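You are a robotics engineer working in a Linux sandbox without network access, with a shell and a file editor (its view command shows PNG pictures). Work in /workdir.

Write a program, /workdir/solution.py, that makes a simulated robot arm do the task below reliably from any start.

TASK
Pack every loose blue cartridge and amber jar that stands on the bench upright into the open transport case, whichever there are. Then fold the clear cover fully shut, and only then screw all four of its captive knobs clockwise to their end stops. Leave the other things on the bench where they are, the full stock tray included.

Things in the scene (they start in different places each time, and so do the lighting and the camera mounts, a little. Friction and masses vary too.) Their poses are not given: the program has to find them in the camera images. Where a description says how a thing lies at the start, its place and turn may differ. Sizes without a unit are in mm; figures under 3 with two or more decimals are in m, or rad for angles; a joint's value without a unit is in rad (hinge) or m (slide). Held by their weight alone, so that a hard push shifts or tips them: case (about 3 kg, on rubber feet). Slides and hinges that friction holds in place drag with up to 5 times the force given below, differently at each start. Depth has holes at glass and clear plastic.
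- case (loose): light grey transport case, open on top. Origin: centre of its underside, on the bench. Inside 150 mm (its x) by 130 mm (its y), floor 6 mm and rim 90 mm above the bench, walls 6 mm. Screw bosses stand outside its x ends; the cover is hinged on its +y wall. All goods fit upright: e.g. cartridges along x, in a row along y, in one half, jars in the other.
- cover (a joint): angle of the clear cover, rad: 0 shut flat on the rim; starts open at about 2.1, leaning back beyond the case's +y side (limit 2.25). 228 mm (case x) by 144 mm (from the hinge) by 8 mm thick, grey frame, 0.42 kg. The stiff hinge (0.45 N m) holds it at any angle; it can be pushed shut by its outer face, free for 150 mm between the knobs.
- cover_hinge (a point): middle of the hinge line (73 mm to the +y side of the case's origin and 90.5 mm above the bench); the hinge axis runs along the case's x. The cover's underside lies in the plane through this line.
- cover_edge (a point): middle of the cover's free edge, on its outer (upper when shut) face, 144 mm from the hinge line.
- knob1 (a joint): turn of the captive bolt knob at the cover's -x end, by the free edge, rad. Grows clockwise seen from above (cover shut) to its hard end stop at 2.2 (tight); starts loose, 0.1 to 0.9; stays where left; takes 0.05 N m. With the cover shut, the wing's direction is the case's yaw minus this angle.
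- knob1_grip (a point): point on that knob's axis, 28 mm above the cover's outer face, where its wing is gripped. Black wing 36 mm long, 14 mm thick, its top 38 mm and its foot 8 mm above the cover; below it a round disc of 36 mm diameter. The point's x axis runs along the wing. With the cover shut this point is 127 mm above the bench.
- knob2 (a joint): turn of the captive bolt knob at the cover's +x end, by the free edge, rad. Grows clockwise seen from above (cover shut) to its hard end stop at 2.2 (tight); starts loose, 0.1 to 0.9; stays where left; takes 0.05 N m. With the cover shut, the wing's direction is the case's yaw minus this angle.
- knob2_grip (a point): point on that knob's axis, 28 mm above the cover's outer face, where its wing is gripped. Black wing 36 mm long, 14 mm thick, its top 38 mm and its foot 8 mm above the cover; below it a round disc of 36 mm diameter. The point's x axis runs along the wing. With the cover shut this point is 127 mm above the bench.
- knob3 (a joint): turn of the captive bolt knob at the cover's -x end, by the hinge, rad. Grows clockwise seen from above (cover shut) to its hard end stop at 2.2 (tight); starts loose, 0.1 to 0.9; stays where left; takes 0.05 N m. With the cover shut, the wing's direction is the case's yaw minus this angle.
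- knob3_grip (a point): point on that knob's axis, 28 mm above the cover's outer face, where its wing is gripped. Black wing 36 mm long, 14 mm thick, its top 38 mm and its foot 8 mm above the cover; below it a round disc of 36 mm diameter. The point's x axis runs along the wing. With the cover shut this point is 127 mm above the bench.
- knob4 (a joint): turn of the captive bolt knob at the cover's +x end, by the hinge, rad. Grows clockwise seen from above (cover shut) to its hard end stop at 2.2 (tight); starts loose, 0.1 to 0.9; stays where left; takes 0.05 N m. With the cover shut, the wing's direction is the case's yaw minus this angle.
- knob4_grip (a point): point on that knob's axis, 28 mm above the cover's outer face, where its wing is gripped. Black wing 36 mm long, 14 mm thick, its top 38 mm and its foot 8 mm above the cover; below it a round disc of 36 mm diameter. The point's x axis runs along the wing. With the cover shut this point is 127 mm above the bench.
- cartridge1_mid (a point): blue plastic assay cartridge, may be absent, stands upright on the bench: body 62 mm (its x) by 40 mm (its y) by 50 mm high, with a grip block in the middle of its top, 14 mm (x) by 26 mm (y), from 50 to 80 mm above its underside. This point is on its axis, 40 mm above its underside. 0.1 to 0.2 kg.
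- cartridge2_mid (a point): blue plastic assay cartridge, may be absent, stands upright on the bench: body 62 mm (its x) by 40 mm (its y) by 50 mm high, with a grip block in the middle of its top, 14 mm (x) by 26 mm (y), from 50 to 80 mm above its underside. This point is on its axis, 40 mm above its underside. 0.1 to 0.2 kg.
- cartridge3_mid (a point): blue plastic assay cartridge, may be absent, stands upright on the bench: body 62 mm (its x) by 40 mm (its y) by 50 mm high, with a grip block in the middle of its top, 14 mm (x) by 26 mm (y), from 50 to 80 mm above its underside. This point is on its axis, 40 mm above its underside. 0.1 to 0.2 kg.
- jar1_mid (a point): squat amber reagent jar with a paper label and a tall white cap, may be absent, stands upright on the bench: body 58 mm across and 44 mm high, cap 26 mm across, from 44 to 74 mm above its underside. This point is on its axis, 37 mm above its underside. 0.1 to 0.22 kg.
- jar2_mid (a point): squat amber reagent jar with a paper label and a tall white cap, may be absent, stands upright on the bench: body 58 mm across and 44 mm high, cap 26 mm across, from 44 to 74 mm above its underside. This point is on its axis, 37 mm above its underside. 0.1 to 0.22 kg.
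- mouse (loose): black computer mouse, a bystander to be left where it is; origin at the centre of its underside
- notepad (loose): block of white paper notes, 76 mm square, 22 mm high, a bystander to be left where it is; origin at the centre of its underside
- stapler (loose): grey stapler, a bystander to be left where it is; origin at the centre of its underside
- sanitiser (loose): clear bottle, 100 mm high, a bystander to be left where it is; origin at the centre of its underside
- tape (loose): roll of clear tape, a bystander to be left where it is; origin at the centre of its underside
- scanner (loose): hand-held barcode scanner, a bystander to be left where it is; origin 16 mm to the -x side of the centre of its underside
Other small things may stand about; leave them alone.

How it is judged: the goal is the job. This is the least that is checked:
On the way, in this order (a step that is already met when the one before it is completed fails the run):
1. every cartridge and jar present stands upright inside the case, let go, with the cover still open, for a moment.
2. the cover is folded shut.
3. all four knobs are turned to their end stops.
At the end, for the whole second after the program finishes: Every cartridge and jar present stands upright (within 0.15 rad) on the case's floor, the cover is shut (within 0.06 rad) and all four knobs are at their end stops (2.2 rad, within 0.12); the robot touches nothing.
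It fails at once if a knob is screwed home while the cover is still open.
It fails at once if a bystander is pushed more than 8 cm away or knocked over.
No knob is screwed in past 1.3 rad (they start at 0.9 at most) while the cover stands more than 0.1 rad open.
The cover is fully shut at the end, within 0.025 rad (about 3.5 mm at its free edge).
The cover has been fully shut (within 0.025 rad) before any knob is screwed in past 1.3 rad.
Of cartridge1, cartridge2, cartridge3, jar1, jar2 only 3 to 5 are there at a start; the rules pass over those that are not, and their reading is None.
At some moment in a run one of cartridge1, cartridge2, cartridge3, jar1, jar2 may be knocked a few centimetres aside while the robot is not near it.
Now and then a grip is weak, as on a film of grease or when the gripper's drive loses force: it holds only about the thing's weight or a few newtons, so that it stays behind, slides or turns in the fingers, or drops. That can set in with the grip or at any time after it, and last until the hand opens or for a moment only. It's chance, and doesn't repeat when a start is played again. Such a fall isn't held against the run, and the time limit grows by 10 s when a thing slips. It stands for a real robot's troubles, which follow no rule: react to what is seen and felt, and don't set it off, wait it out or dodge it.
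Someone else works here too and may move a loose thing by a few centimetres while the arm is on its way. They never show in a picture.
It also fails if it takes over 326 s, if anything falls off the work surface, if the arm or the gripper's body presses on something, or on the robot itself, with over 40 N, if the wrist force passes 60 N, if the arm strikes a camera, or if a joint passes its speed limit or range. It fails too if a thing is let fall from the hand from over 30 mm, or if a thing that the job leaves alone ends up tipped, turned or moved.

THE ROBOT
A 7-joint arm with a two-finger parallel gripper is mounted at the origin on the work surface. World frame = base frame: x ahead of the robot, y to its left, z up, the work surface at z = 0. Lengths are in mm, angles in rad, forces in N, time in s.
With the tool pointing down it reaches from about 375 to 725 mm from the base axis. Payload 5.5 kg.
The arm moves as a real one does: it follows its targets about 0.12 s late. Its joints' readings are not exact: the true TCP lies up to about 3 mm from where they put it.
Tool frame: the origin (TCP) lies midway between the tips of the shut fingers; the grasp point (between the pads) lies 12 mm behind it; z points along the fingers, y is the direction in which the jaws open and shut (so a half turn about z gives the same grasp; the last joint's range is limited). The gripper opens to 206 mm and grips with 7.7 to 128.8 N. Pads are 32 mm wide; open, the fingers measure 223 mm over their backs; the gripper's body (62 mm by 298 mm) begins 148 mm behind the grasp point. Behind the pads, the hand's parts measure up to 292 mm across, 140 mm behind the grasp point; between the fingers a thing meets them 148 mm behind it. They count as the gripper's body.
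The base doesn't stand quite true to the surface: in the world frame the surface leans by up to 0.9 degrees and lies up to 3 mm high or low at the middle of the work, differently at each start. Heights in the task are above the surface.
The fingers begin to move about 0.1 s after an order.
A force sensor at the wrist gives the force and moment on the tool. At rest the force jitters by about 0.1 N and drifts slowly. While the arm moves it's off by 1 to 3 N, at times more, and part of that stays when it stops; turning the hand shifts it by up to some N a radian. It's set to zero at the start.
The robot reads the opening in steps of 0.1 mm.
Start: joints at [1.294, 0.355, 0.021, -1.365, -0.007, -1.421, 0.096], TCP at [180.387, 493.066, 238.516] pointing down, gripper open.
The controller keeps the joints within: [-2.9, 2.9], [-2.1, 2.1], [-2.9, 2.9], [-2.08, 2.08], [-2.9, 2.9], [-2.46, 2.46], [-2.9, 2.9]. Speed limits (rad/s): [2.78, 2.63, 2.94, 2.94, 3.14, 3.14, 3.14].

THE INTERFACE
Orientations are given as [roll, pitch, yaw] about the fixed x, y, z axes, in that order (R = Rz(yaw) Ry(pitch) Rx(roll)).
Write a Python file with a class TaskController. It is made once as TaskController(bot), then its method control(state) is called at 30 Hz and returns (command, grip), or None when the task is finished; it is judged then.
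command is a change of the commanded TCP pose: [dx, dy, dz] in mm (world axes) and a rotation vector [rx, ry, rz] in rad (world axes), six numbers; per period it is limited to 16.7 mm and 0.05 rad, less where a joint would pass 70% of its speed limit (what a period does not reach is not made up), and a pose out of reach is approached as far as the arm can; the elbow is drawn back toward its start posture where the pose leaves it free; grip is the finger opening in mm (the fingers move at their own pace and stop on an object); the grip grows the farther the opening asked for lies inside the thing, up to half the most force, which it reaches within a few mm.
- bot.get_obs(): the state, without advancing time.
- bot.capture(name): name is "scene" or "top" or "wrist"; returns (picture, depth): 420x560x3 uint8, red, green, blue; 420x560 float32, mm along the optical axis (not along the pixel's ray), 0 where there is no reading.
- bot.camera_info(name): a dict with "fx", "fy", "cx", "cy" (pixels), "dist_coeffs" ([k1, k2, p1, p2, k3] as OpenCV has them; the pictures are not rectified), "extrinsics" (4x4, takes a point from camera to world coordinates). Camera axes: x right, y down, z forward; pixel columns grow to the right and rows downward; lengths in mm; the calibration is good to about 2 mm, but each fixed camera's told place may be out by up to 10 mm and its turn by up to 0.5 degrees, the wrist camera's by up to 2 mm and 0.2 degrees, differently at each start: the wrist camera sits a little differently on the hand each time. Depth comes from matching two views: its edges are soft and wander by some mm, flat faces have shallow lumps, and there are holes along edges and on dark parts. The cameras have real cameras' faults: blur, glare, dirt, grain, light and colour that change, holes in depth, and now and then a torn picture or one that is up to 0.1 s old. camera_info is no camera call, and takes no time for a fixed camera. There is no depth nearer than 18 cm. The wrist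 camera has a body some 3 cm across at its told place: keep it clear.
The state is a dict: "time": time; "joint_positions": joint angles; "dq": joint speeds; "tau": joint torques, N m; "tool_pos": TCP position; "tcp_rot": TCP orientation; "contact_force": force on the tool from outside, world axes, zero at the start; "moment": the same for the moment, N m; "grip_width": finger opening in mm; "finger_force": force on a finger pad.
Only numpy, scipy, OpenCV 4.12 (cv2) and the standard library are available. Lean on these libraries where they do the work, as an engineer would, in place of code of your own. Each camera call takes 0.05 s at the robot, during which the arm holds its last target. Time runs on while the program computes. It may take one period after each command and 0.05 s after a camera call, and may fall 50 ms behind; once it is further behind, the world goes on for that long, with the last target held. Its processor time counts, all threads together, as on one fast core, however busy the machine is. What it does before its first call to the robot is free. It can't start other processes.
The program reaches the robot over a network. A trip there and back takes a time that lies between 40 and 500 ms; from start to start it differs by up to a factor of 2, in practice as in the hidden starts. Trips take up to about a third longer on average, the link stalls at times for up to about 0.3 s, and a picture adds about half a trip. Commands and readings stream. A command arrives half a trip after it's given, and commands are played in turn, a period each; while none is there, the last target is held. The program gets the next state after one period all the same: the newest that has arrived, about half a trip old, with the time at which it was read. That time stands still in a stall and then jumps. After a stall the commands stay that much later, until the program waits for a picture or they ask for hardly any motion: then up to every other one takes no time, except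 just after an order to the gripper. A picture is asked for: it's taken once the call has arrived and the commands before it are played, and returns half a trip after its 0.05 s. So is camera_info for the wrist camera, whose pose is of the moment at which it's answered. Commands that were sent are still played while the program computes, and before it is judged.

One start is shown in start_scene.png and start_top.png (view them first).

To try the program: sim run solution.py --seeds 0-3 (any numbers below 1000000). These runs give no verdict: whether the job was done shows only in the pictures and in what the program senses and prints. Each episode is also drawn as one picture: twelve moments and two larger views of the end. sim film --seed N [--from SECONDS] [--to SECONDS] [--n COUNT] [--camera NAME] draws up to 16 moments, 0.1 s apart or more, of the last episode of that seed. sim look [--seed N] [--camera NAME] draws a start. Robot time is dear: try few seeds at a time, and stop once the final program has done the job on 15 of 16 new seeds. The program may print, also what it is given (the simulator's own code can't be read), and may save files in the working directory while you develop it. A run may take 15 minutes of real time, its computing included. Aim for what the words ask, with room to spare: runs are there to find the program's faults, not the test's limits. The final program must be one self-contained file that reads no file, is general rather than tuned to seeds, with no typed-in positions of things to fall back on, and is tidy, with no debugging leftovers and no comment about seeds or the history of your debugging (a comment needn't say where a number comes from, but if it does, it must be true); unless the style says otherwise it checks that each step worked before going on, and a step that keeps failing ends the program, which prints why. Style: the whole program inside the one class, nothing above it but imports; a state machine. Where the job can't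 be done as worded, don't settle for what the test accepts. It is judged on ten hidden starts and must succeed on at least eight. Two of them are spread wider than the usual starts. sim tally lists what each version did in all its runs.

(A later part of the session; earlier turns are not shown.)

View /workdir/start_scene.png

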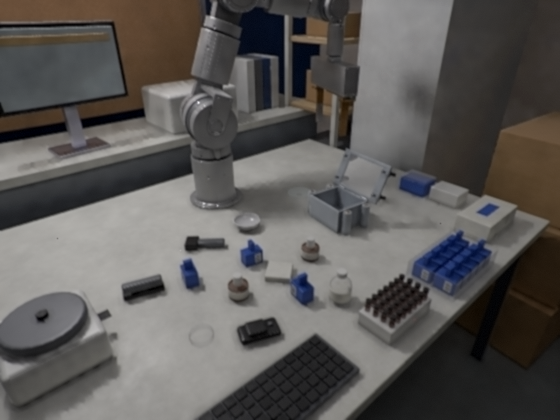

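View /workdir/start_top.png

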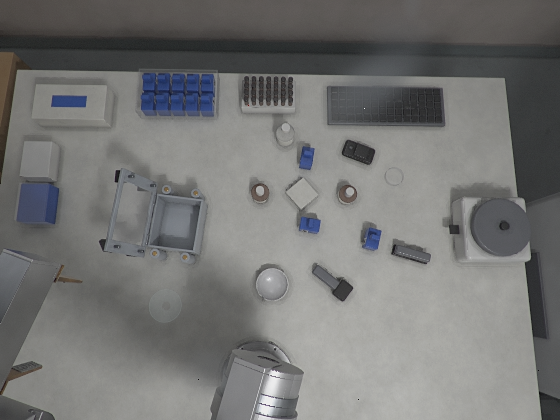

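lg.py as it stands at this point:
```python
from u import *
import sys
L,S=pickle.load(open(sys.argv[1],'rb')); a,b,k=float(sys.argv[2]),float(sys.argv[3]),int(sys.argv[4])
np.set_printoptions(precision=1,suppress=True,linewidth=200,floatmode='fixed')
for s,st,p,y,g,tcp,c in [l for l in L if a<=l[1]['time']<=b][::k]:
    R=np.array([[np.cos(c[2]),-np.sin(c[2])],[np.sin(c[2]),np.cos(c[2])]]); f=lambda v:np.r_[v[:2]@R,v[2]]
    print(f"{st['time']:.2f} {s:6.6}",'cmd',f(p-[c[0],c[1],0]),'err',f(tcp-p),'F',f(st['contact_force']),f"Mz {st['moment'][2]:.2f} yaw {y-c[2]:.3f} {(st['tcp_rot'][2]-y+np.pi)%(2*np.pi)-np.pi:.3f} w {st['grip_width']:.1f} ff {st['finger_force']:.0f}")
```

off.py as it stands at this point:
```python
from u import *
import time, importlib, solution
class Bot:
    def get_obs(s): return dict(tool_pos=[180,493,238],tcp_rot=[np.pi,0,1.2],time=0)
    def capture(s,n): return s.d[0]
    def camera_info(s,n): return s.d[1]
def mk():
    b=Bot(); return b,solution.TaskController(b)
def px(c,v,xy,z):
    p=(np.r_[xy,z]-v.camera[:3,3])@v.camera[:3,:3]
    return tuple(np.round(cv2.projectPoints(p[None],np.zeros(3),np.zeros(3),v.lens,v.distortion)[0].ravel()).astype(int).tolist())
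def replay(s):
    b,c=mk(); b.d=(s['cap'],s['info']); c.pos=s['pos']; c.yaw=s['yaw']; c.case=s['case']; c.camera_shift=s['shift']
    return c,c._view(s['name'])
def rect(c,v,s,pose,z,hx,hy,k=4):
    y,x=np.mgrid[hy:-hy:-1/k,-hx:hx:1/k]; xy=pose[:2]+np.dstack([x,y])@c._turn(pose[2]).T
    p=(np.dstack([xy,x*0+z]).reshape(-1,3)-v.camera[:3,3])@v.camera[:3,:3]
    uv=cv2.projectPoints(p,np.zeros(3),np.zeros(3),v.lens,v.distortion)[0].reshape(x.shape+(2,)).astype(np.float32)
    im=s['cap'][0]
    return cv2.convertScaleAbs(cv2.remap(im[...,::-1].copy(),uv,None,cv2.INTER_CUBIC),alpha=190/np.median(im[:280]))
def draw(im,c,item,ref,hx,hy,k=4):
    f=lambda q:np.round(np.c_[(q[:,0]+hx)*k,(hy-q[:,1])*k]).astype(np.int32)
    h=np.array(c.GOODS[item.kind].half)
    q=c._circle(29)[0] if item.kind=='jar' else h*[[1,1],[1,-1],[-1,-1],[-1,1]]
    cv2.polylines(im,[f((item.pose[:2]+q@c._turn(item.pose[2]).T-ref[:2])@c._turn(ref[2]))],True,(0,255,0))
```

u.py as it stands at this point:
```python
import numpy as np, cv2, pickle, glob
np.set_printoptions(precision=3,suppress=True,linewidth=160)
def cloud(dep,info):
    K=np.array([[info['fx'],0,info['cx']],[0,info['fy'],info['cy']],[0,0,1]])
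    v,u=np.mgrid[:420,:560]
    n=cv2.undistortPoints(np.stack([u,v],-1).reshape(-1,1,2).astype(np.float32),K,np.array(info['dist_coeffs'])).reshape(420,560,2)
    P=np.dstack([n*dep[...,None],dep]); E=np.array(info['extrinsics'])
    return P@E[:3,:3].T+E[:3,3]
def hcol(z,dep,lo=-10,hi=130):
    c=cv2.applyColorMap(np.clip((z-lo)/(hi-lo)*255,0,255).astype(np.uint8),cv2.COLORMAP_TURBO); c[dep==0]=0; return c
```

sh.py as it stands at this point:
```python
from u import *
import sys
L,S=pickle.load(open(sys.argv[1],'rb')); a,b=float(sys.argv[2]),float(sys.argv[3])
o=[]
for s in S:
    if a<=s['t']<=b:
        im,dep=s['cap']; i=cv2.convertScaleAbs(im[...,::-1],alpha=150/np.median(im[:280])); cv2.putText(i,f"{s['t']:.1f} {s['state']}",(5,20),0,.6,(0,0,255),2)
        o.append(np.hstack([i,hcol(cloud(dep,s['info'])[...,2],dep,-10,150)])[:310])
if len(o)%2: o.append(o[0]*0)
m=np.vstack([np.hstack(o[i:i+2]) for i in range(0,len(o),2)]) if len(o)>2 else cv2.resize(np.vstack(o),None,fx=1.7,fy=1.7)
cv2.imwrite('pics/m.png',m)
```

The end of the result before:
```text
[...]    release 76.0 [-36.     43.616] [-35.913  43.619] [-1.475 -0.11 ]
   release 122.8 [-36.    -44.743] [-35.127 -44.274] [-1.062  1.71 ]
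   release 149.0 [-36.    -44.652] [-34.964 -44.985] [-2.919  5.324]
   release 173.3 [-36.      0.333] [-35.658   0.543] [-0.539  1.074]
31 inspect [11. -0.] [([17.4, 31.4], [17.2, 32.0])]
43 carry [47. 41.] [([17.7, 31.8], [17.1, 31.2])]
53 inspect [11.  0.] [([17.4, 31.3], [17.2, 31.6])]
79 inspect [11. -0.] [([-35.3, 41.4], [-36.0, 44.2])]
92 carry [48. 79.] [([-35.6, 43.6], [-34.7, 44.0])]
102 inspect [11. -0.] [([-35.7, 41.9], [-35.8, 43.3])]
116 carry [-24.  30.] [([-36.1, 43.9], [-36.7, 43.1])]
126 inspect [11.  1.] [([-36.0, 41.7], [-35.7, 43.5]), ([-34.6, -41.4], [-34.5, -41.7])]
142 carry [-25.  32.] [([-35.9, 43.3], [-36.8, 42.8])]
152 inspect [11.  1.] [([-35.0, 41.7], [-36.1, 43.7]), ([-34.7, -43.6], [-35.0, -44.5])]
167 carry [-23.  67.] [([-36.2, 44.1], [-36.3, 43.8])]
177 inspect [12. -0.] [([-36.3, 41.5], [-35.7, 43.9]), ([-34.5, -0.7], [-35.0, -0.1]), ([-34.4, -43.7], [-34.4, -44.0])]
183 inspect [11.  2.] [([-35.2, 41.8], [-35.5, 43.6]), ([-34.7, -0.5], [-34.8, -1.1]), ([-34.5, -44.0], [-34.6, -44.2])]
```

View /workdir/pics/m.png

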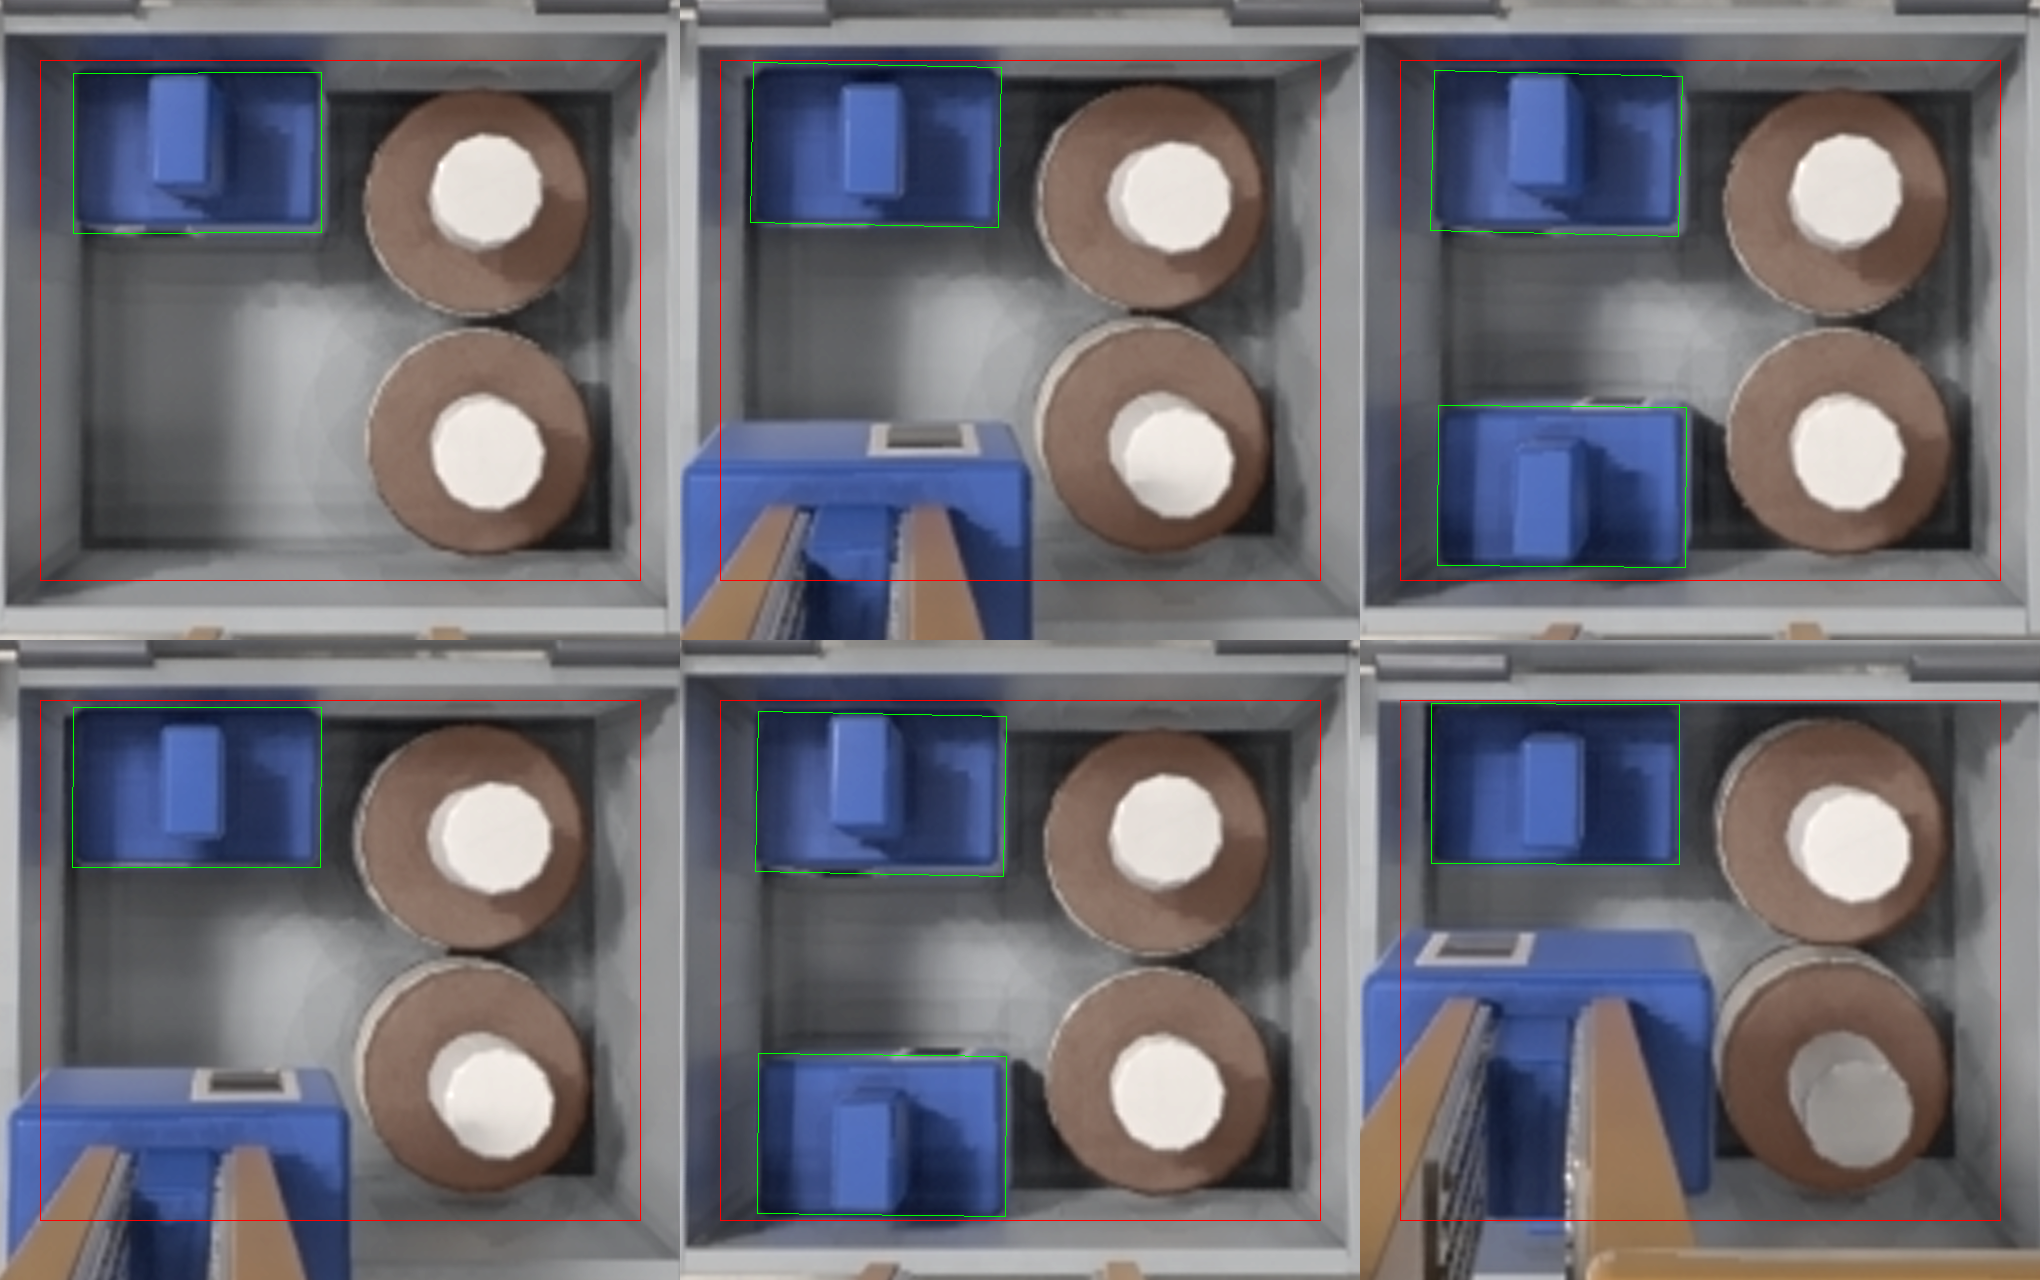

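```bash
cd /workdir; python3 lg.py data/run_21424* 71.2 73 2; python3 lg.py data/run_21747* 104.5 111.8 8; cat > a13.py <<'E'
from off import *
for f in sorted(glob.glob('data/run_2[01][469]*'))[-3:]+glob.glob('data/run_21747*')+glob.glob('data/run_21363*'):
  L,S=pickle.load(open(f,'rb')); print(f)
  for s in S:
    if s['state']=='carry':
      c,v=replay(s); l=[l for l in L if l[1]['time']<=s['t']][-1]; c.obs=l[1]; tcp=c._tcp()
      from types import SimpleNamespace as N
      kind='jar' if l[1]['grip_width']>20 else 'cartridge'; sh=c.GOODS[kind]
      hang,lean=c._measure_held(v,N(kind=kind,ahead=0,hang=sh.body+10))
      if kind=='jar': pose,seen=c._fit_outline(v,-v.tint,c._circle(27.8),np.r_[tcp[:2],c.yaw],tcp[2]-hang+44)
      else:
        P,Nn=c._rectangle(np.array([19.4,30]),24); pose,seen=c._fit_outline(v,v.tint,(P[:24],Nn[:24]),np.r_[tcp[:2],c.yaw],tcp[2]-hang)
      rel=next(L[i] for i in range(len(L)-1) if L[i][1]['time']>s['t'] and L[i+1][4]>L[i][4]+5)
      c.case=rel[6]; ry=c._in_case(rel[5][:2])[1]
      nx=next(q for q in S if q['t']>rel[1]['time']); c2,v2=replay(nx); c2.case=c2._find_open_case(v2)
      ys=[c2._in_case(g.rough if kind=='cartridge' else g.pose[:2])[1] for g in c2._find_goods(v2) if g.kind==kind]
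      print(round(s['t']),kind,'hang %.1f lean %.3f'%(hang,lean),'inhand',(pose[:2]-tcp[:2])@c._turn(c.yaw),round(seen,2),' result-tcp %.1f'%min((y-ry for y in ys),key=abs),'at %.1f'%ry)
E
python3 a13.py
```

```text
71.22 place  cmd [-36.0 -43.8  67.1] err [-0.2  1.3 13.1] F [-0.8  0.5 -1.2] Mz -0.01 yaw 1.571 -0.000 w 14.0 ff 22
71.28 place  cmd [-36.0 -44.2  64.7] err [-0.2  1.1 13.1] F [-0.8  0.6 -1.1] Mz -0.01 yaw 1.571 -0.000 w 14.0 ff 22
71.35 place  cmd [-36.0 -44.4  63.1] err [-0.1  0.8 12.5] F [-1.0  0.4 -0.8] Mz -0.02 yaw 1.571 -0.000 w 14.0 ff 22
71.42 place  cmd [-36.0 -44.5  62.6] err [-0.1  0.4 10.7] F [-1.2  0.4 -0.9] Mz -0.00 yaw 1.571 -0.000 w 14.0 ff 22
71.48 place  cmd [-36.0 -44.5  62.2] err [ 0.0 -0.0  8.7] F [-1.0  0.2 -1.6] Mz -0.00 yaw 1.571 -0.000 w 14.0 ff 22
71.55 place  cmd [-36.0 -44.5  61.8] err [ 0.1 -0.5  6.8] F [-0.7  0.6 -1.0] Mz -0.01 yaw 1.571 -0.000 w 14.0 ff 22
71.62 place  cmd [-36.0 -44.5  61.4] err [ 0.2 -0.5  4.9] F [-0.5  2.4 -0.1] Mz 0.03 yaw 1.571 -0.000 w 14.0 ff 22
71.68 place  cmd [-36.0 -44.5  61.0] err [ 0.1 -0.6  3.3] F [-0.4  4.3  0.7] Mz 0.03 yaw 1.571 0.000 w 14.0 ff 22
71.75 place  cmd [-36.0 -44.5  60.6] err [-0.0 -0.5  2.4] F [-0.3  4.6  1.0] Mz 0.04 yaw 1.571 0.000 w 14.0 ff 22
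71.82 place  cmd [-36.0 -44.5  60.2] err [-0.0 -0.5  2.4] F [-1.1  4.4  1.1] Mz 0.01 yaw 1.571 0.000 w 14.0 ff 22
71.88 place  cmd [-36.0 -44.5  59.8] err [ 0.0 -0.5  2.6] F [-1.9  4.5  0.6] Mz 0.01 yaw 1.571 0.000 w 14.0 ff 22
71.95 place  cmd [-36.0 -44.5  59.4] err [ 0.2 -0.5  2.8] F [-1.6  4.3  0.8] Mz 0.01 yaw 1.571 0.000 w 14.0 ff 22
72.02 place  cmd [-36.0 -44.5  59.0] err [ 0.3 -0.5  2.9] F [-1.5  4.7  1.2] Mz 0.02 yaw 1.571 0.000 w 14.0 ff 22
72.08 place  cmd [-36.0 -44.5  58.6] err [ 0.4 -0.5  2.9] F [-1.0  5.0  1.6] Mz 0.01 yaw 1.571 0.000 w 14.0 ff 22
72.15 place  cmd [-36.0 -44.5  58.2] err [ 0.4 -0.5  2.8] F [-0.9  5.4  2.0] Mz 0.03 yaw 1.571 0.000 w 14.0 ff 22
72.22 place  cmd [-36.0 -44.5  57.8] err [ 0.4 -0.5  2.8] F [-0.9  5.4  1.7] Mz 0.02 yaw 1.571 0.000 w 14.0 ff 22
72.28 place  cmd [-36.0 -44.5  57.4] err [ 0.4 -0.5  2.8] F [-0.9  5.1  1.6] Mz 0.04 yaw 1.571 0.000 w 14.0 ff 22
72.35 place  cmd [-36.0 -44.5  57.0] err [ 0.4 -0.5  2.8] F [-0.6  5.3  1.7] Mz 0.04 yaw 1.571 0.000 w 14.0 ff 22
72.42 place  cmd [-36.0 -44.5  60.0] err [ 0.5 -0.5 -0.4] F [-2.9  7.0 23.4] Mz 0.01 yaw 1.571 0.000 w 14.0 ff 22
72.48 place  cmd [-36.0 -44.5  60.0] err [ 0.5 -0.5 -0.5] F [-4.0  6.2 24.7] Mz -0.00 yaw 1.571 0.000 w 14.0 ff 22
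72.55 place  cmd [-36.0 -44.5  60.0] err [ 0.5 -0.5 -0.5] F [-6.0  6.2 33.3] Mz 0.03 yaw 1.571 0.000 w 14.0 ff 22
72.62 place  cmd [-36.0 -44.5  60.0] err [ 0.6 -0.5 -0.5] F [-7.9  6.9 44.0] Mz 0.02 yaw 1.571 0.000 w 14.0 ff 22
72.68 place  cmd [-36.0 -44.5  60.0] err [ 0.5 -0.5 -0.5] F [-6.6  7.2 43.2] Mz 0.03 yaw 1.571 0.000 w 14.0 ff 22
72.75 place  cmd [-36.0 -44.5  60.0] err [ 0.5 -0.6 -0.6] F [6.0 3.0 2.3] Mz -0.01 yaw 1.571 0.000 w 14.3 ff 0
72.82 place  cmd [-36.0 -44.5  60.0] err [ 0.3 -1.0 -0.6] F [-2.1 -0.8 -1.5] Mz -0.02 yaw 1.571 -0.000 w 22.9 ff 0
72.88 place  cmd [-36.0 -44.5  60.0] err [ 0.5 -1.4 -0.6] F [-0.1  0.7  0.4] Mz -0.01 yaw 1.571 -0.000 w 26.8 ff 0
72.95 place  cmd [-36.0 -44.5  60.0] err [ 0.5 -1.6 -0.5] F [-0.9 -0.0 -0.1] Mz 0.00 yaw 1.571 -0.001 w 27.6 ff 0
104.50 pick   cmd [ -78.1 -638.5  135.0] err [ 0.6  2.5 -1.1] F [ 0.1 -0.4  0.2] Mz -0.00 yaw 1.570 0.004 w 30.0 ff 0
104.77 pick   cmd [ -78.1 -638.5  135.0] err [1.3 0.6 0.3] F [-0.5 -0.4  0.3] Mz -0.03 yaw 1.570 0.002 w 30.0 ff 0
105.03 pick   cmd [ -78.1 -638.5  135.0] err [-0.2  0.8  0.4] F [-0.5 -0.4 -0.1] Mz -0.02 yaw 1.570 0.000 w 30.0 ff 0
105.46 pick   cmd [ -78.6 -637.4  138.2] err [-0.5  0.5  0.9] F [-0.0 -0.3  0.4] Mz -0.02 yaw 1.536 0.034 w 30.0 ff 0
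105.72 pick   cmd [ -78.7 -633.2  134.8] err [-1.1 -3.9  4.6] F [-0.1 -1.0  0.5] Mz 0.02 yaw 1.254 0.206 w 30.0 ff 0
105.99 pick   cmd [ -78.8 -628.4  130.9] err [-2.7 -4.5  5.9] F [-0.2 -0.0  0.3] Mz -0.01 yaw 0.938 0.216 w 30.0 ff 0
106.26 pick   cmd [ -78.8 -623.6  127.1] err [-1.5 -4.8  6.2] F [0.7 0.4 0.5] Mz 0.01 yaw 0.622 0.217 w 30.0 ff 0
106.53 pick   cmd [ -78.9 -618.9  123.3] err [-0.7 -5.3  6.7] F [-0.1  0.4 -0.3] Mz 0.01 yaw 0.306 0.217 w 30.0 ff 0
106.79 pick   cmd [ -79.0 -614.1  119.5] err [-0.8 -5.1  6.5] F [ 0.5 -0.0 -0.3] Mz -0.01 yaw -0.010 0.217 w 30.0 ff 0
107.06 pick   cmd [ -79.0 -609.4  115.6] err [-0.7 -5.0  6.4] F [1.4 0.4 0.8] Mz 0.01 yaw -0.326 0.217 w 30.0 ff 0
107.33 pick   cmd [ -79.1 -604.7  111.8] err [-0.7 -4.8  6.2] F [ 1.3  0.6 -0.3] Mz -0.01 yaw -0.639 0.215 w 30.0 ff 0
107.59 pick   cmd [ -79.1 -602.8  110.3] err [-1.1 -2.4  4.0] F [ 2.2  0.4 -0.0] Mz -0.02 yaw -0.760 0.055 w 30.0 ff 0
107.86 pick   cmd [ -79.1 -602.8  110.3] err [-0.2  1.2 -0.3] F [ 1.6  0.7 -0.4] Mz -0.02 yaw -0.760 0.001 w 30.0 ff 0
108.12 pick   cmd [ -79.1 -602.8  110.3] err [0.2 0.6 0.4] F [1.4 0.6 0.2] Mz -0.01 yaw -0.760 0.000 w 30.0 ff 0
108.39 pick   cmd [ -79.1 -602.8  108.1] err [0.1 0.4 2.6] F [1.6 0.5 0.4] Mz -0.01 yaw -0.760 -0.000 w 30.0 ff 0
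108.66 pick   cmd [ -79.1 -602.8   97.7] err [ 0.5 -0.1  8.0] F [1.8 0.5 0.2] Mz -0.04 yaw -0.760 -0.000 w 30.0 ff 0
108.92 pick   cmd [ -79.1 -602.8   87.0] err [-0.2  0.2  8.3] F [1.4 0.4 0.4] Mz -0.02 yaw -0.760 -0.000 w 30.0 ff 0
109.19 pick   cmd [ -79.1 -602.8   81.3] err [ 0.6 -0.3  5.3] F [ 1.9  0.5 -0.3] Mz -0.01 yaw -0.760 -0.000 w 30.0 ff 0
109.46 pick   cmd [ -79.1 -602.8   77.3] err [-0.4  0.1  3.3] F [1.5 0.1 0.6] Mz 0.00 yaw -0.760 -0.000 w 30.0 ff 0
109.72 pick   cmd [ -79.1 -602.8   71.3] err [-0.5  0.3  4.4] F [1.7 0.6 0.1] Mz -0.01 yaw -0.760 -0.000 w 30.0 ff 0
109.99 pick   cmd [ -79.1 -602.8   62.0] err [ 0.5 -0.3  7.8] F [1.9 0.5 0.4] Mz -0.01 yaw -0.760 -0.000 w 30.0 ff 0
110.26 pick   cmd [ -79.1 -602.8   55.3] err [-0.2  0.2  4.2] F [1.8 0.4 0.0] Mz -0.00 yaw -0.760 -0.000 w 30.0 ff 0
110.53 pick   cmd [ -79.1 -602.8   55.3] err [-0.8  0.5 -0.7] F [1.5 0.1 0.4] Mz -0.01 yaw -0.760 -0.000 w 30.0 ff 0
110.79 pick   cmd [ -79.1 -602.8   55.3] err [-1.1  0.8 -1.9] F [ 1.6  0.6 -0.1] Mz -0.01 yaw -0.760 -0.000 w 14.3 ff 0
111.06 pick   cmd [ -79.1 -602.8   57.6] err [-0.3  0.2 -2.1] F [ 1.8  0.8 -1.1] Mz -0.03 yaw -0.760 -0.000 w 14.0 ff 11
111.33 pick   cmd [ -79.1 -602.8   64.9] err [ 0.1  0.7 -5.4] F [ 1.5  1.0 -1.3] Mz -0.02 yaw -0.760 -0.000 w 14.0 ff 11
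111.59 pick   cmd [ -79.1 -602.8   97.2] err [ -1.5   1.8 -26.1] F [ 1.1  0.6 -2.5] Mz -0.00 yaw -0.760 -0.000 w 14.0 ff 22
data/run_21412_575_115.pkl
25 cartridge hang 60.0 lean -0.021 inhand [-2.485  0.202] 0.38  result-tcp -0.4 at 43.9
48 cartridge hang 54.5 lean -0.007 inhand [-2.662 -0.173] 0.5  result-tcp 0.7 at -44.8
70 jar hang 48.6 lean -0.002 inhand [3.492 0.662] 0.33  result-tcp 1.7 at 31.2
93 jar hang 49.0 lean -0.011 inhand [-1.104  0.168] 0.42  result-tcp -3.4 at -28.8
data/run_21424_550_155.pkl
23 cartridge hang 54.2 lean -0.014 inhand [-4.266 -0.396] 0.54  result-tcp -1.6 at 43.9
42 jar hang 49.0 lean 0.002 inhand [ 0.324 -0.289] 0.58  result-tcp -1.5 at 34.0
66 cartridge hang 53.6 lean 0.006 inhand [-2.136  0.094] 0.5  result-tcp 1.1 at -45.0
89 jar hang 49.1 lean 0.016 inhand [-0.235 -0.219] 0.56  result-tcp -2.0 at -29.9
114 cartridge hang 52.5 lean -0.006 inhand [-0.543 -0.002] 0.38  result-tcp 1.7 at -0.4
data/run_21661_470_225.pkl
23 jar hang 49.2 lean 0.033 inhand [-0.364  0.599] 0.56  result-tcp 2.4 at 33.1
45 cartridge hang 53.3 lean -0.007 inhand [-2.133 -0.226] 0.58  result-tcp -0.3 at 43.3
71 cartridge hang 52.8 lean -0.015 inhand [-1.366  0.111] 0.33  result-tcp 1.5 at -44.1
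data/run_21747_460_240.pkl
23 cartridge hang 54.7 lean -0.009 inhand [-3.281 -0.15 ] 0.5  result-tcp -12.2 at 44.2
43 jar hang 49.1 lean -0.017 inhand [ 1.811 -0.187] 0.36  result-tcp -0.6 at -31.1
69 cartridge hang 54.7 lean -0.007 inhand [-3.    -0.123] 0.25  result-tcp 0.6 at 43.6
92 jar hang 49.5 lean -0.002 inhand [ 1.062 -0.309] 0.33  result-tcp -0.4 at 31.3
116 cartridge hang 53.3 lean -0.001 inhand [-0.697 -0.011] 0.38  result-tcp 2.6 at -44.3
142 cartridge hang 60.0 lean -0.027 inhand [-3.029  0.185] 0.38  result-tcp 0.4 at -45.0
167 cartridge hang 53.6 lean -0.019 inhand [0.26  0.001] 0.62  result-tcp -0.6 at 0.5
data/run_21363_575_115.pkl
25 cartridge hang 53.3 lean 0.002 inhand [-2.97   0.129] 0.42  result-tcp -11.4 at 43.4
46 cartridge hang 54.1 lean 0.001 inhand [-2.87   0.164] 0.46  result-tcp 0.8 at -45.1
68 jar hang 48.9 lean -0.189 inhand [-3.445 -1.385] 0.61  result-tcp -5.2 at 34.3
```

```bash
cd /workdir; cat > a14.py <<'E'
from u import *
from scipy.optimize import least_squares
from scipy.spatial.transform import Rotation as R
Q=[];P=[]
for f in sorted(glob.glob('data/run_2*')):
  L,S=pickle.load(open(f,'rb'))
  for l in L[::40]: Q.append(l[1]['joint_positions']);P.append(l[1]['tool_pos'])
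  C=[l for l in L if l[0]=='close']; z=C[0][1]['contact_force']
  print(f,'push',[round(float(np.linalg.norm(l[1]['contact_force']-C[60][1]['contact_force']))) for l in C if l[2][2]<250][::20],'r',round(max(np.linalg.norm(l[2][:2]) for l in L)),'q4',round(max(l[1]['joint_positions'][3] for l in L),2),round(min(l[1]['joint_positions'][3] for l in L),2))
Q=np.array(Q);P=np.array(P)
def fk(p,Q):
    r=R.identity(len(Q));x=np.zeros((len(Q),3));x[:,2]=p[0]
    for i,(ax,s) in enumerate(zip('zyzyzyz',[1,1,1,-1,1,-1,1])):
        r=r*R.from_euler(ax,s*Q[:,i])
        if i==2: x+=r.apply([p[4],0,p[1]])
        if i==4: x+=r.apply([0,0,p[2]])
        if i==3: x+=r.apply([p[5],0,0])
        if i==5: x+=r.apply([p[6],0,p[3]])
    return x
s=least_squares(lambda p:(fk(p,Q)-P).ravel(),[350,400,400,400,0,0,0]);print(s.x,np.abs(s.fun).max())
p=s.x
for z in (50,135,170,200,255,300):
    dz=z+p[3]-p[0]; print(z,np.sqrt((p[1]+p[2])**2-dz**2),np.sqrt(max(p[1]**2+p[2]**2+2*p[1]*p[2]*np.cos(2.08)-dz**2,0)))
E
python3 a14.py; python3 lg.py data/run_21363* 62.5 65.6 5;python3 sh.py data/run_21363* 58 69
```

View /workdir/pics/m.png

```text
data/run_20497_550_40.pkl push [2, 3, 2, 2, 3, 2, 8, 12, 9, 8, 8, 8, 5, 5, 6, 6, 6, 6] r 691 q4 -0.87 -1.84
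data/run_20959_570_110.pkl push [1, 1, 1, 1, 1, 0, 9, 11, 11, 11, 10, 7, 6, 7, 6, 6, 7, 7] r 713 q4 -0.93 -1.82
data/run_20964_575_70.pkl push [1, 2, 1, 1, 1, 2, 9, 13, 11, 11, 10, 9, 7, 7, 7, 8, 7, 7, 16, 3, 2, 1, 2, 2, 2, 2, 1, 2, 1] r 713 q4 -0.76 -1.77
data/run_20975_550_40.pkl push [2, 2, 2, 2, 2, 2, 10, 13, 9, 9, 9, 8, 6, 5, 6, 6, 6, 6] r 691 q4 -0.94 -1.84
data/run_20997_545_70.pkl push [1, 2, 1, 2, 2, 1, 10, 10, 10, 9, 9, 6, 5, 6, 7, 7, 7, 20] r 655 q4 -1.01 -1.8
data/run_21363_575_115.pkl push [2, 2, 2, 2, 2, 2, 8, 10, 10, 9, 9, 8, 6, 7, 8, 9, 9, 8, 20] r 720 q4 -0.8 -1.73
data/run_21412_575_115.pkl push [1, 1, 1, 1, 1, 0, 9, 8, 12, 12, 12, 8, 8, 8, 9, 9, 9, 10, 9] r 692 q4 -0.89 -1.77
data/run_21424_550_155.pkl push [1, 2, 2, 1, 2, 1, 6, 16, 10, 8, 7, 7, 7, 4, 7, 6, 7, 7, 17] r 720 q4 -0.74 -1.74
data/run_21661_470_225.pkl push [2, 3, 2, 2, 2, 2, 8, 11, 12, 10, 10, 10, 9, 10, 10, 10, 9, 9] r 674 q4 -0.8 -1.85
data/run_21747_460_240.pkl push [2, 2, 2, 2, 2, 2, 8, 7, 6, 6, 6, 5, 6, 6, 6, 5] r 720 q4 -0.75 -1.89
[ 57.231 485.295 355.788 221.267 -21.727  10.506 -19.279] 69.27117520772356
50 813.393834645286 384.63698833087614
135 786.1287277409748 323.0084505596212
170 771.9072759858686 286.66517973623434
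200 758.2207269919256 247.45656870135375
255 729.2665418491408 134.78045709185093
300 701.4922887965092 0.0
62.52 pick   cmd [  80.8 -382.5   71.5] err [-0.4 -0.6  3.2] F [ 0.1 -0.1  0.3] Mz 0.01 yaw 1.569 0.000 w 42.0 ff 0
62.69 pick   cmd [  80.8 -382.5   69.0] err [-0.0 -1.1  3.5] F [0.3 0.0 0.3] Mz 0.01 yaw 1.569 0.001 w 42.0 ff 0
62.86 pick   cmd [  80.8 -382.5   64.5] err [-0.4 -0.9  5.1] F [-0.3 -0.1  0.2] Mz 0.01 yaw 1.569 -0.000 w 42.0 ff 0
63.02 pick   cmd [  80.8 -382.5   58.6] err [ 0.0 -0.8  7.1] F [0.2 0.1 0.6] Mz -0.00 yaw 1.569 -0.001 w 42.0 ff 0
63.19 pick   cmd [  80.8 -382.5   52.8] err [-0.7 -1.2  6.6] F [ 0.0 -0.1 -0.1] Mz 0.01 yaw 1.569 -0.003 w 42.0 ff 0
63.36 pick   cmd [  80.8 -382.5   48.5] err [-0.7 -0.9  5.0] F [0.2 0.0 0.2] Mz 0.00 yaw 1.569 -0.003 w 42.0 ff 0
63.52 pick   cmd [  80.8 -382.5   48.5] err [-0.1  1.1  0.3] F [-0.4  0.3 -0.5] Mz -0.01 yaw 1.569 -0.001 w 42.0 ff 0
63.69 pick   cmd [  80.8 -382.5   48.5] err [ 0.0  1.4 -0.1] F [-0.4  0.4  0.2] Mz -0.00 yaw 1.569 0.000 w 42.0 ff 0
63.86 pick   cmd [  80.8 -382.5   48.5] err [ 0.0  1.4 -0.1] F [-0.2  0.3  0.2] Mz 0.01 yaw 1.569 -0.000 w 27.5 ff 0
64.03 pick   cmd [  80.8 -382.5   48.5] err [ 0.1  1.4 -0.1] F [-0.3  0.5  0.1] Mz -0.01 yaw 1.569 -0.000 w 25.6 ff 21
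64.19 pick   cmd [  80.8 -382.5   51.8] err [ 0.0  1.4 -3.4] F [-0.2  0.5  0.0] Mz -0.00 yaw 1.569 -0.000 w 25.6 ff 21
64.36 pick   cmd [  80.8 -382.5   56.6] err [-0.1  1.2 -8.1] F [ 0.9 -0.0 -2.3] Mz 0.01 yaw 1.569 0.001 w 25.6 ff 21
64.53 pick   cmd [  80.8 -382.5   66.8] err [ -1.5   0.3 -13.0] F [-0.5  0.6 -1.7] Mz 0.00 yaw 1.569 0.001 w 25.4 ff 29
64.69 pick   cmd [  80.8 -382.5   90.7] err [ -1.8  -0.1 -26.6] F [-1.2 -0.6 -3.5] Mz 0.00 yaw 1.569 0.000 w 25.4 ff 33
64.86 pick   cmd [  80.8 -382.5  115.1] err [ -0.0   0.2 -26.4] F [ 0.8  0.6 -2.3] Mz 0.01 yaw 1.569 0.001 w 25.4 ff 33
65.03 pick   cmd [  80.8 -382.5  139.6] err [  1.2  -0.3 -24.8] F [ 0.1  0.9 -1.5] Mz 0.01 yaw 1.569 0.002 w 25.4 ff 33
65.19 pick   cmd [  80.8 -382.5  162.4] err [  0.8  -0.1 -23.5] F [-0.2 -0.4 -1.2] Mz 0.00 yaw 1.569 0.002 w 25.4 ff 33
65.36 pick   cmd [  80.8 -382.5  168.9] err [ 1.5 -0.2 -6.5] F [-0.5 -0.1 -0.5] Mz 0.01 yaw 1.569 0.001 w 25.4 ff 33
65.53 carry  cmd [  80.3 -378.1  168.9] err [ 3.1 -4.6  2.6] F [-0.9  0.1 -2.2] Mz 0.01 yaw 1.569 0.000 w 25.4 ff 33
```

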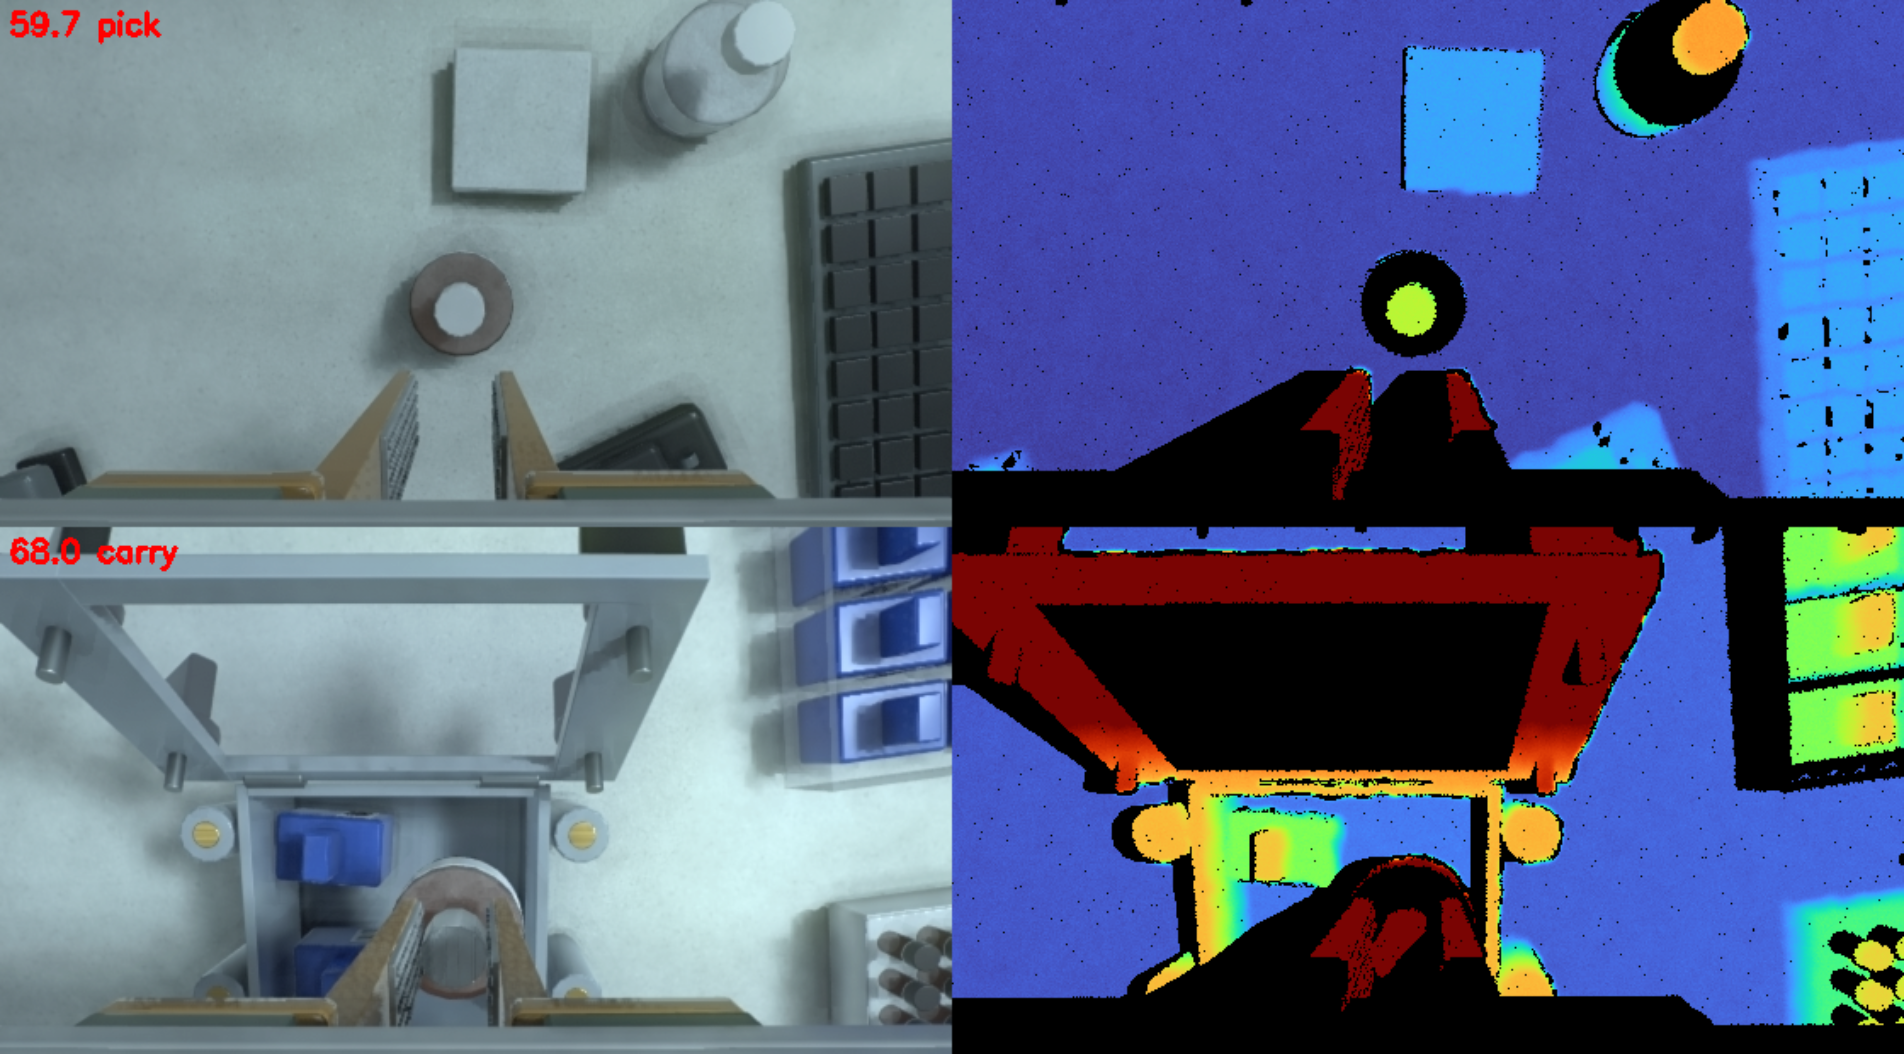

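```bash
cd /workdir; cat > a14.py <<'E'
from u import *
import itertools
from scipy.optimize import least_squares
from scipy.spatial.transform import Rotation as R
Q=[];P=[]
for f in sorted(glob.glob('data/run_2*'))[:4]:
  L,S=pickle.load(open(f,'rb'))
  for l in L[::80]: Q.append(l[1]['joint_positions']);P.append(l[1]['tool_pos'])
Q=np.array(Q);P=np.array(P)
def fk(p,Q,sg):
    r=R.identity(len(Q));x=np.zeros((len(Q),3));x[:,2]=p[0]
    for i,(ax,s) in enumerate(zip('zyzyzyz',sg)):
        r=r*R.from_euler(ax,s*Q[:,i])
        if i==2: x+=r.apply([p[4],0,p[1]])
        if i==4: x+=r.apply([0,0,p[2]])
        if i==3: x+=r.apply([p[5],0,0])
        if i==5: x+=r.apply([p[6],0,p[3]])
    return x
res=[]
for a,b,c in itertools.product([1,-1],repeat=3):
    sg=[1,1,a,-1,b,c,1]
    s=least_squares(lambda p:(fk(p,Q,sg)-P).ravel(),[350,400,400,400,0,0,0]);res.append((np.abs(s.fun).max(),sg,s.x))
e,sg,p=min(res,key=lambda r:r[0]);print(e,sg,p)
for r in res: print(r)
for z in (50,135,170,200,255,300):
    dz=z+p[3]-p[0]; print(z,np.sqrt((p[1]+p[2])**2-dz**2),np.sqrt(max(p[1]**2+p[2]**2+2*p[1]*p[2]*np.cos(2.08)-dz**2,0)))
r=np.linalg.norm(P[:,:2],axis=1)
s=least_squares(lambda p:np.hypot(r-p[3],P[:,2]+p[0])-np.sqrt(p[1]**2+p[2]**2+2*p[1]*p[2]*np.cos(Q[:,3]+p[4])),[50,400,400,0,0]);print(s.x,np.abs(s.fun).max());p=s.x
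for z in (50,135,170,200,255,300): print(z,p[3]+np.sqrt((p[1]+p[2])**2-(z+p[0])**2))
E
python3 a14.py
```

```text
59.30613654644017 [1, 1, 1, -1, 1, -1, 1] [  1.87  479.656 354.614 158.629 -23.703  14.195 -26.352]
(np.float64(67.86982648679833), [1, 1, 1, -1, 1, 1, 1], array([-154.783,  461.127,  389.733,  -44.944,  -13.815,  -52.836,   -2.351]))
(np.float64(59.30613654644017), [1, 1, 1, -1, 1, -1, 1], array([  1.87 , 479.656, 354.614, 158.629, -23.703,  14.195, -26.352]))
(np.float64(64.65811395513009), [1, 1, 1, -1, -1, 1, 1], array([-218.448,  492.203,  261.676,  -35.302,   13.012, -102.692,   77.099]))
(np.float64(71.83291278325979), [1, 1, 1, -1, -1, -1, 1], array([-165.864,  468.171,  385.43 ,  -61.172,   16.686,   28.224,   28.422]))
(np.float64(203.99711703580627), [1, 1, -1, -1, 1, 1, 1], array([-486.239,  768.222,  168.621,  205.743,  -77.617,  161.913,   38.908]))
(np.float64(149.1099155132695), [1, 1, -1, -1, 1, -1, 1], array([-733.904,  469.065,  344.612, -607.826,  -42.685,   43.516,  -55.601]))
(np.float64(144.13858644502517), [1, 1, -1, -1, -1, 1, 1], array([ -754.996,   520.227,   -94.949,  -458.018,    12.452, -1075.222,   402.525]))
(np.float64(202.63549381365783), [1, 1, -1, -1, -1, -1, 1], array([-334.933,  782.89 ,  380.461,  295.799,  -53.726, -203.455,  193.638]))
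50 808.2434088475767 383.715432044205
135 781.5903067266124 323.8263923961724
170 767.6166294231065 288.47082107244506
200 754.1417374885345 250.41941830765745
255 725.5765220776783 142.97347388120477
300 698.1246271786594 0.0
[166.516 445.127 445.136 -55.757   0.065] 35.958456077858955
50 807.7759930630544
135 781.8923337437701
170 768.4548910381371
200 755.5593634765363
255 728.3937546573947
300 702.4849806189224
```

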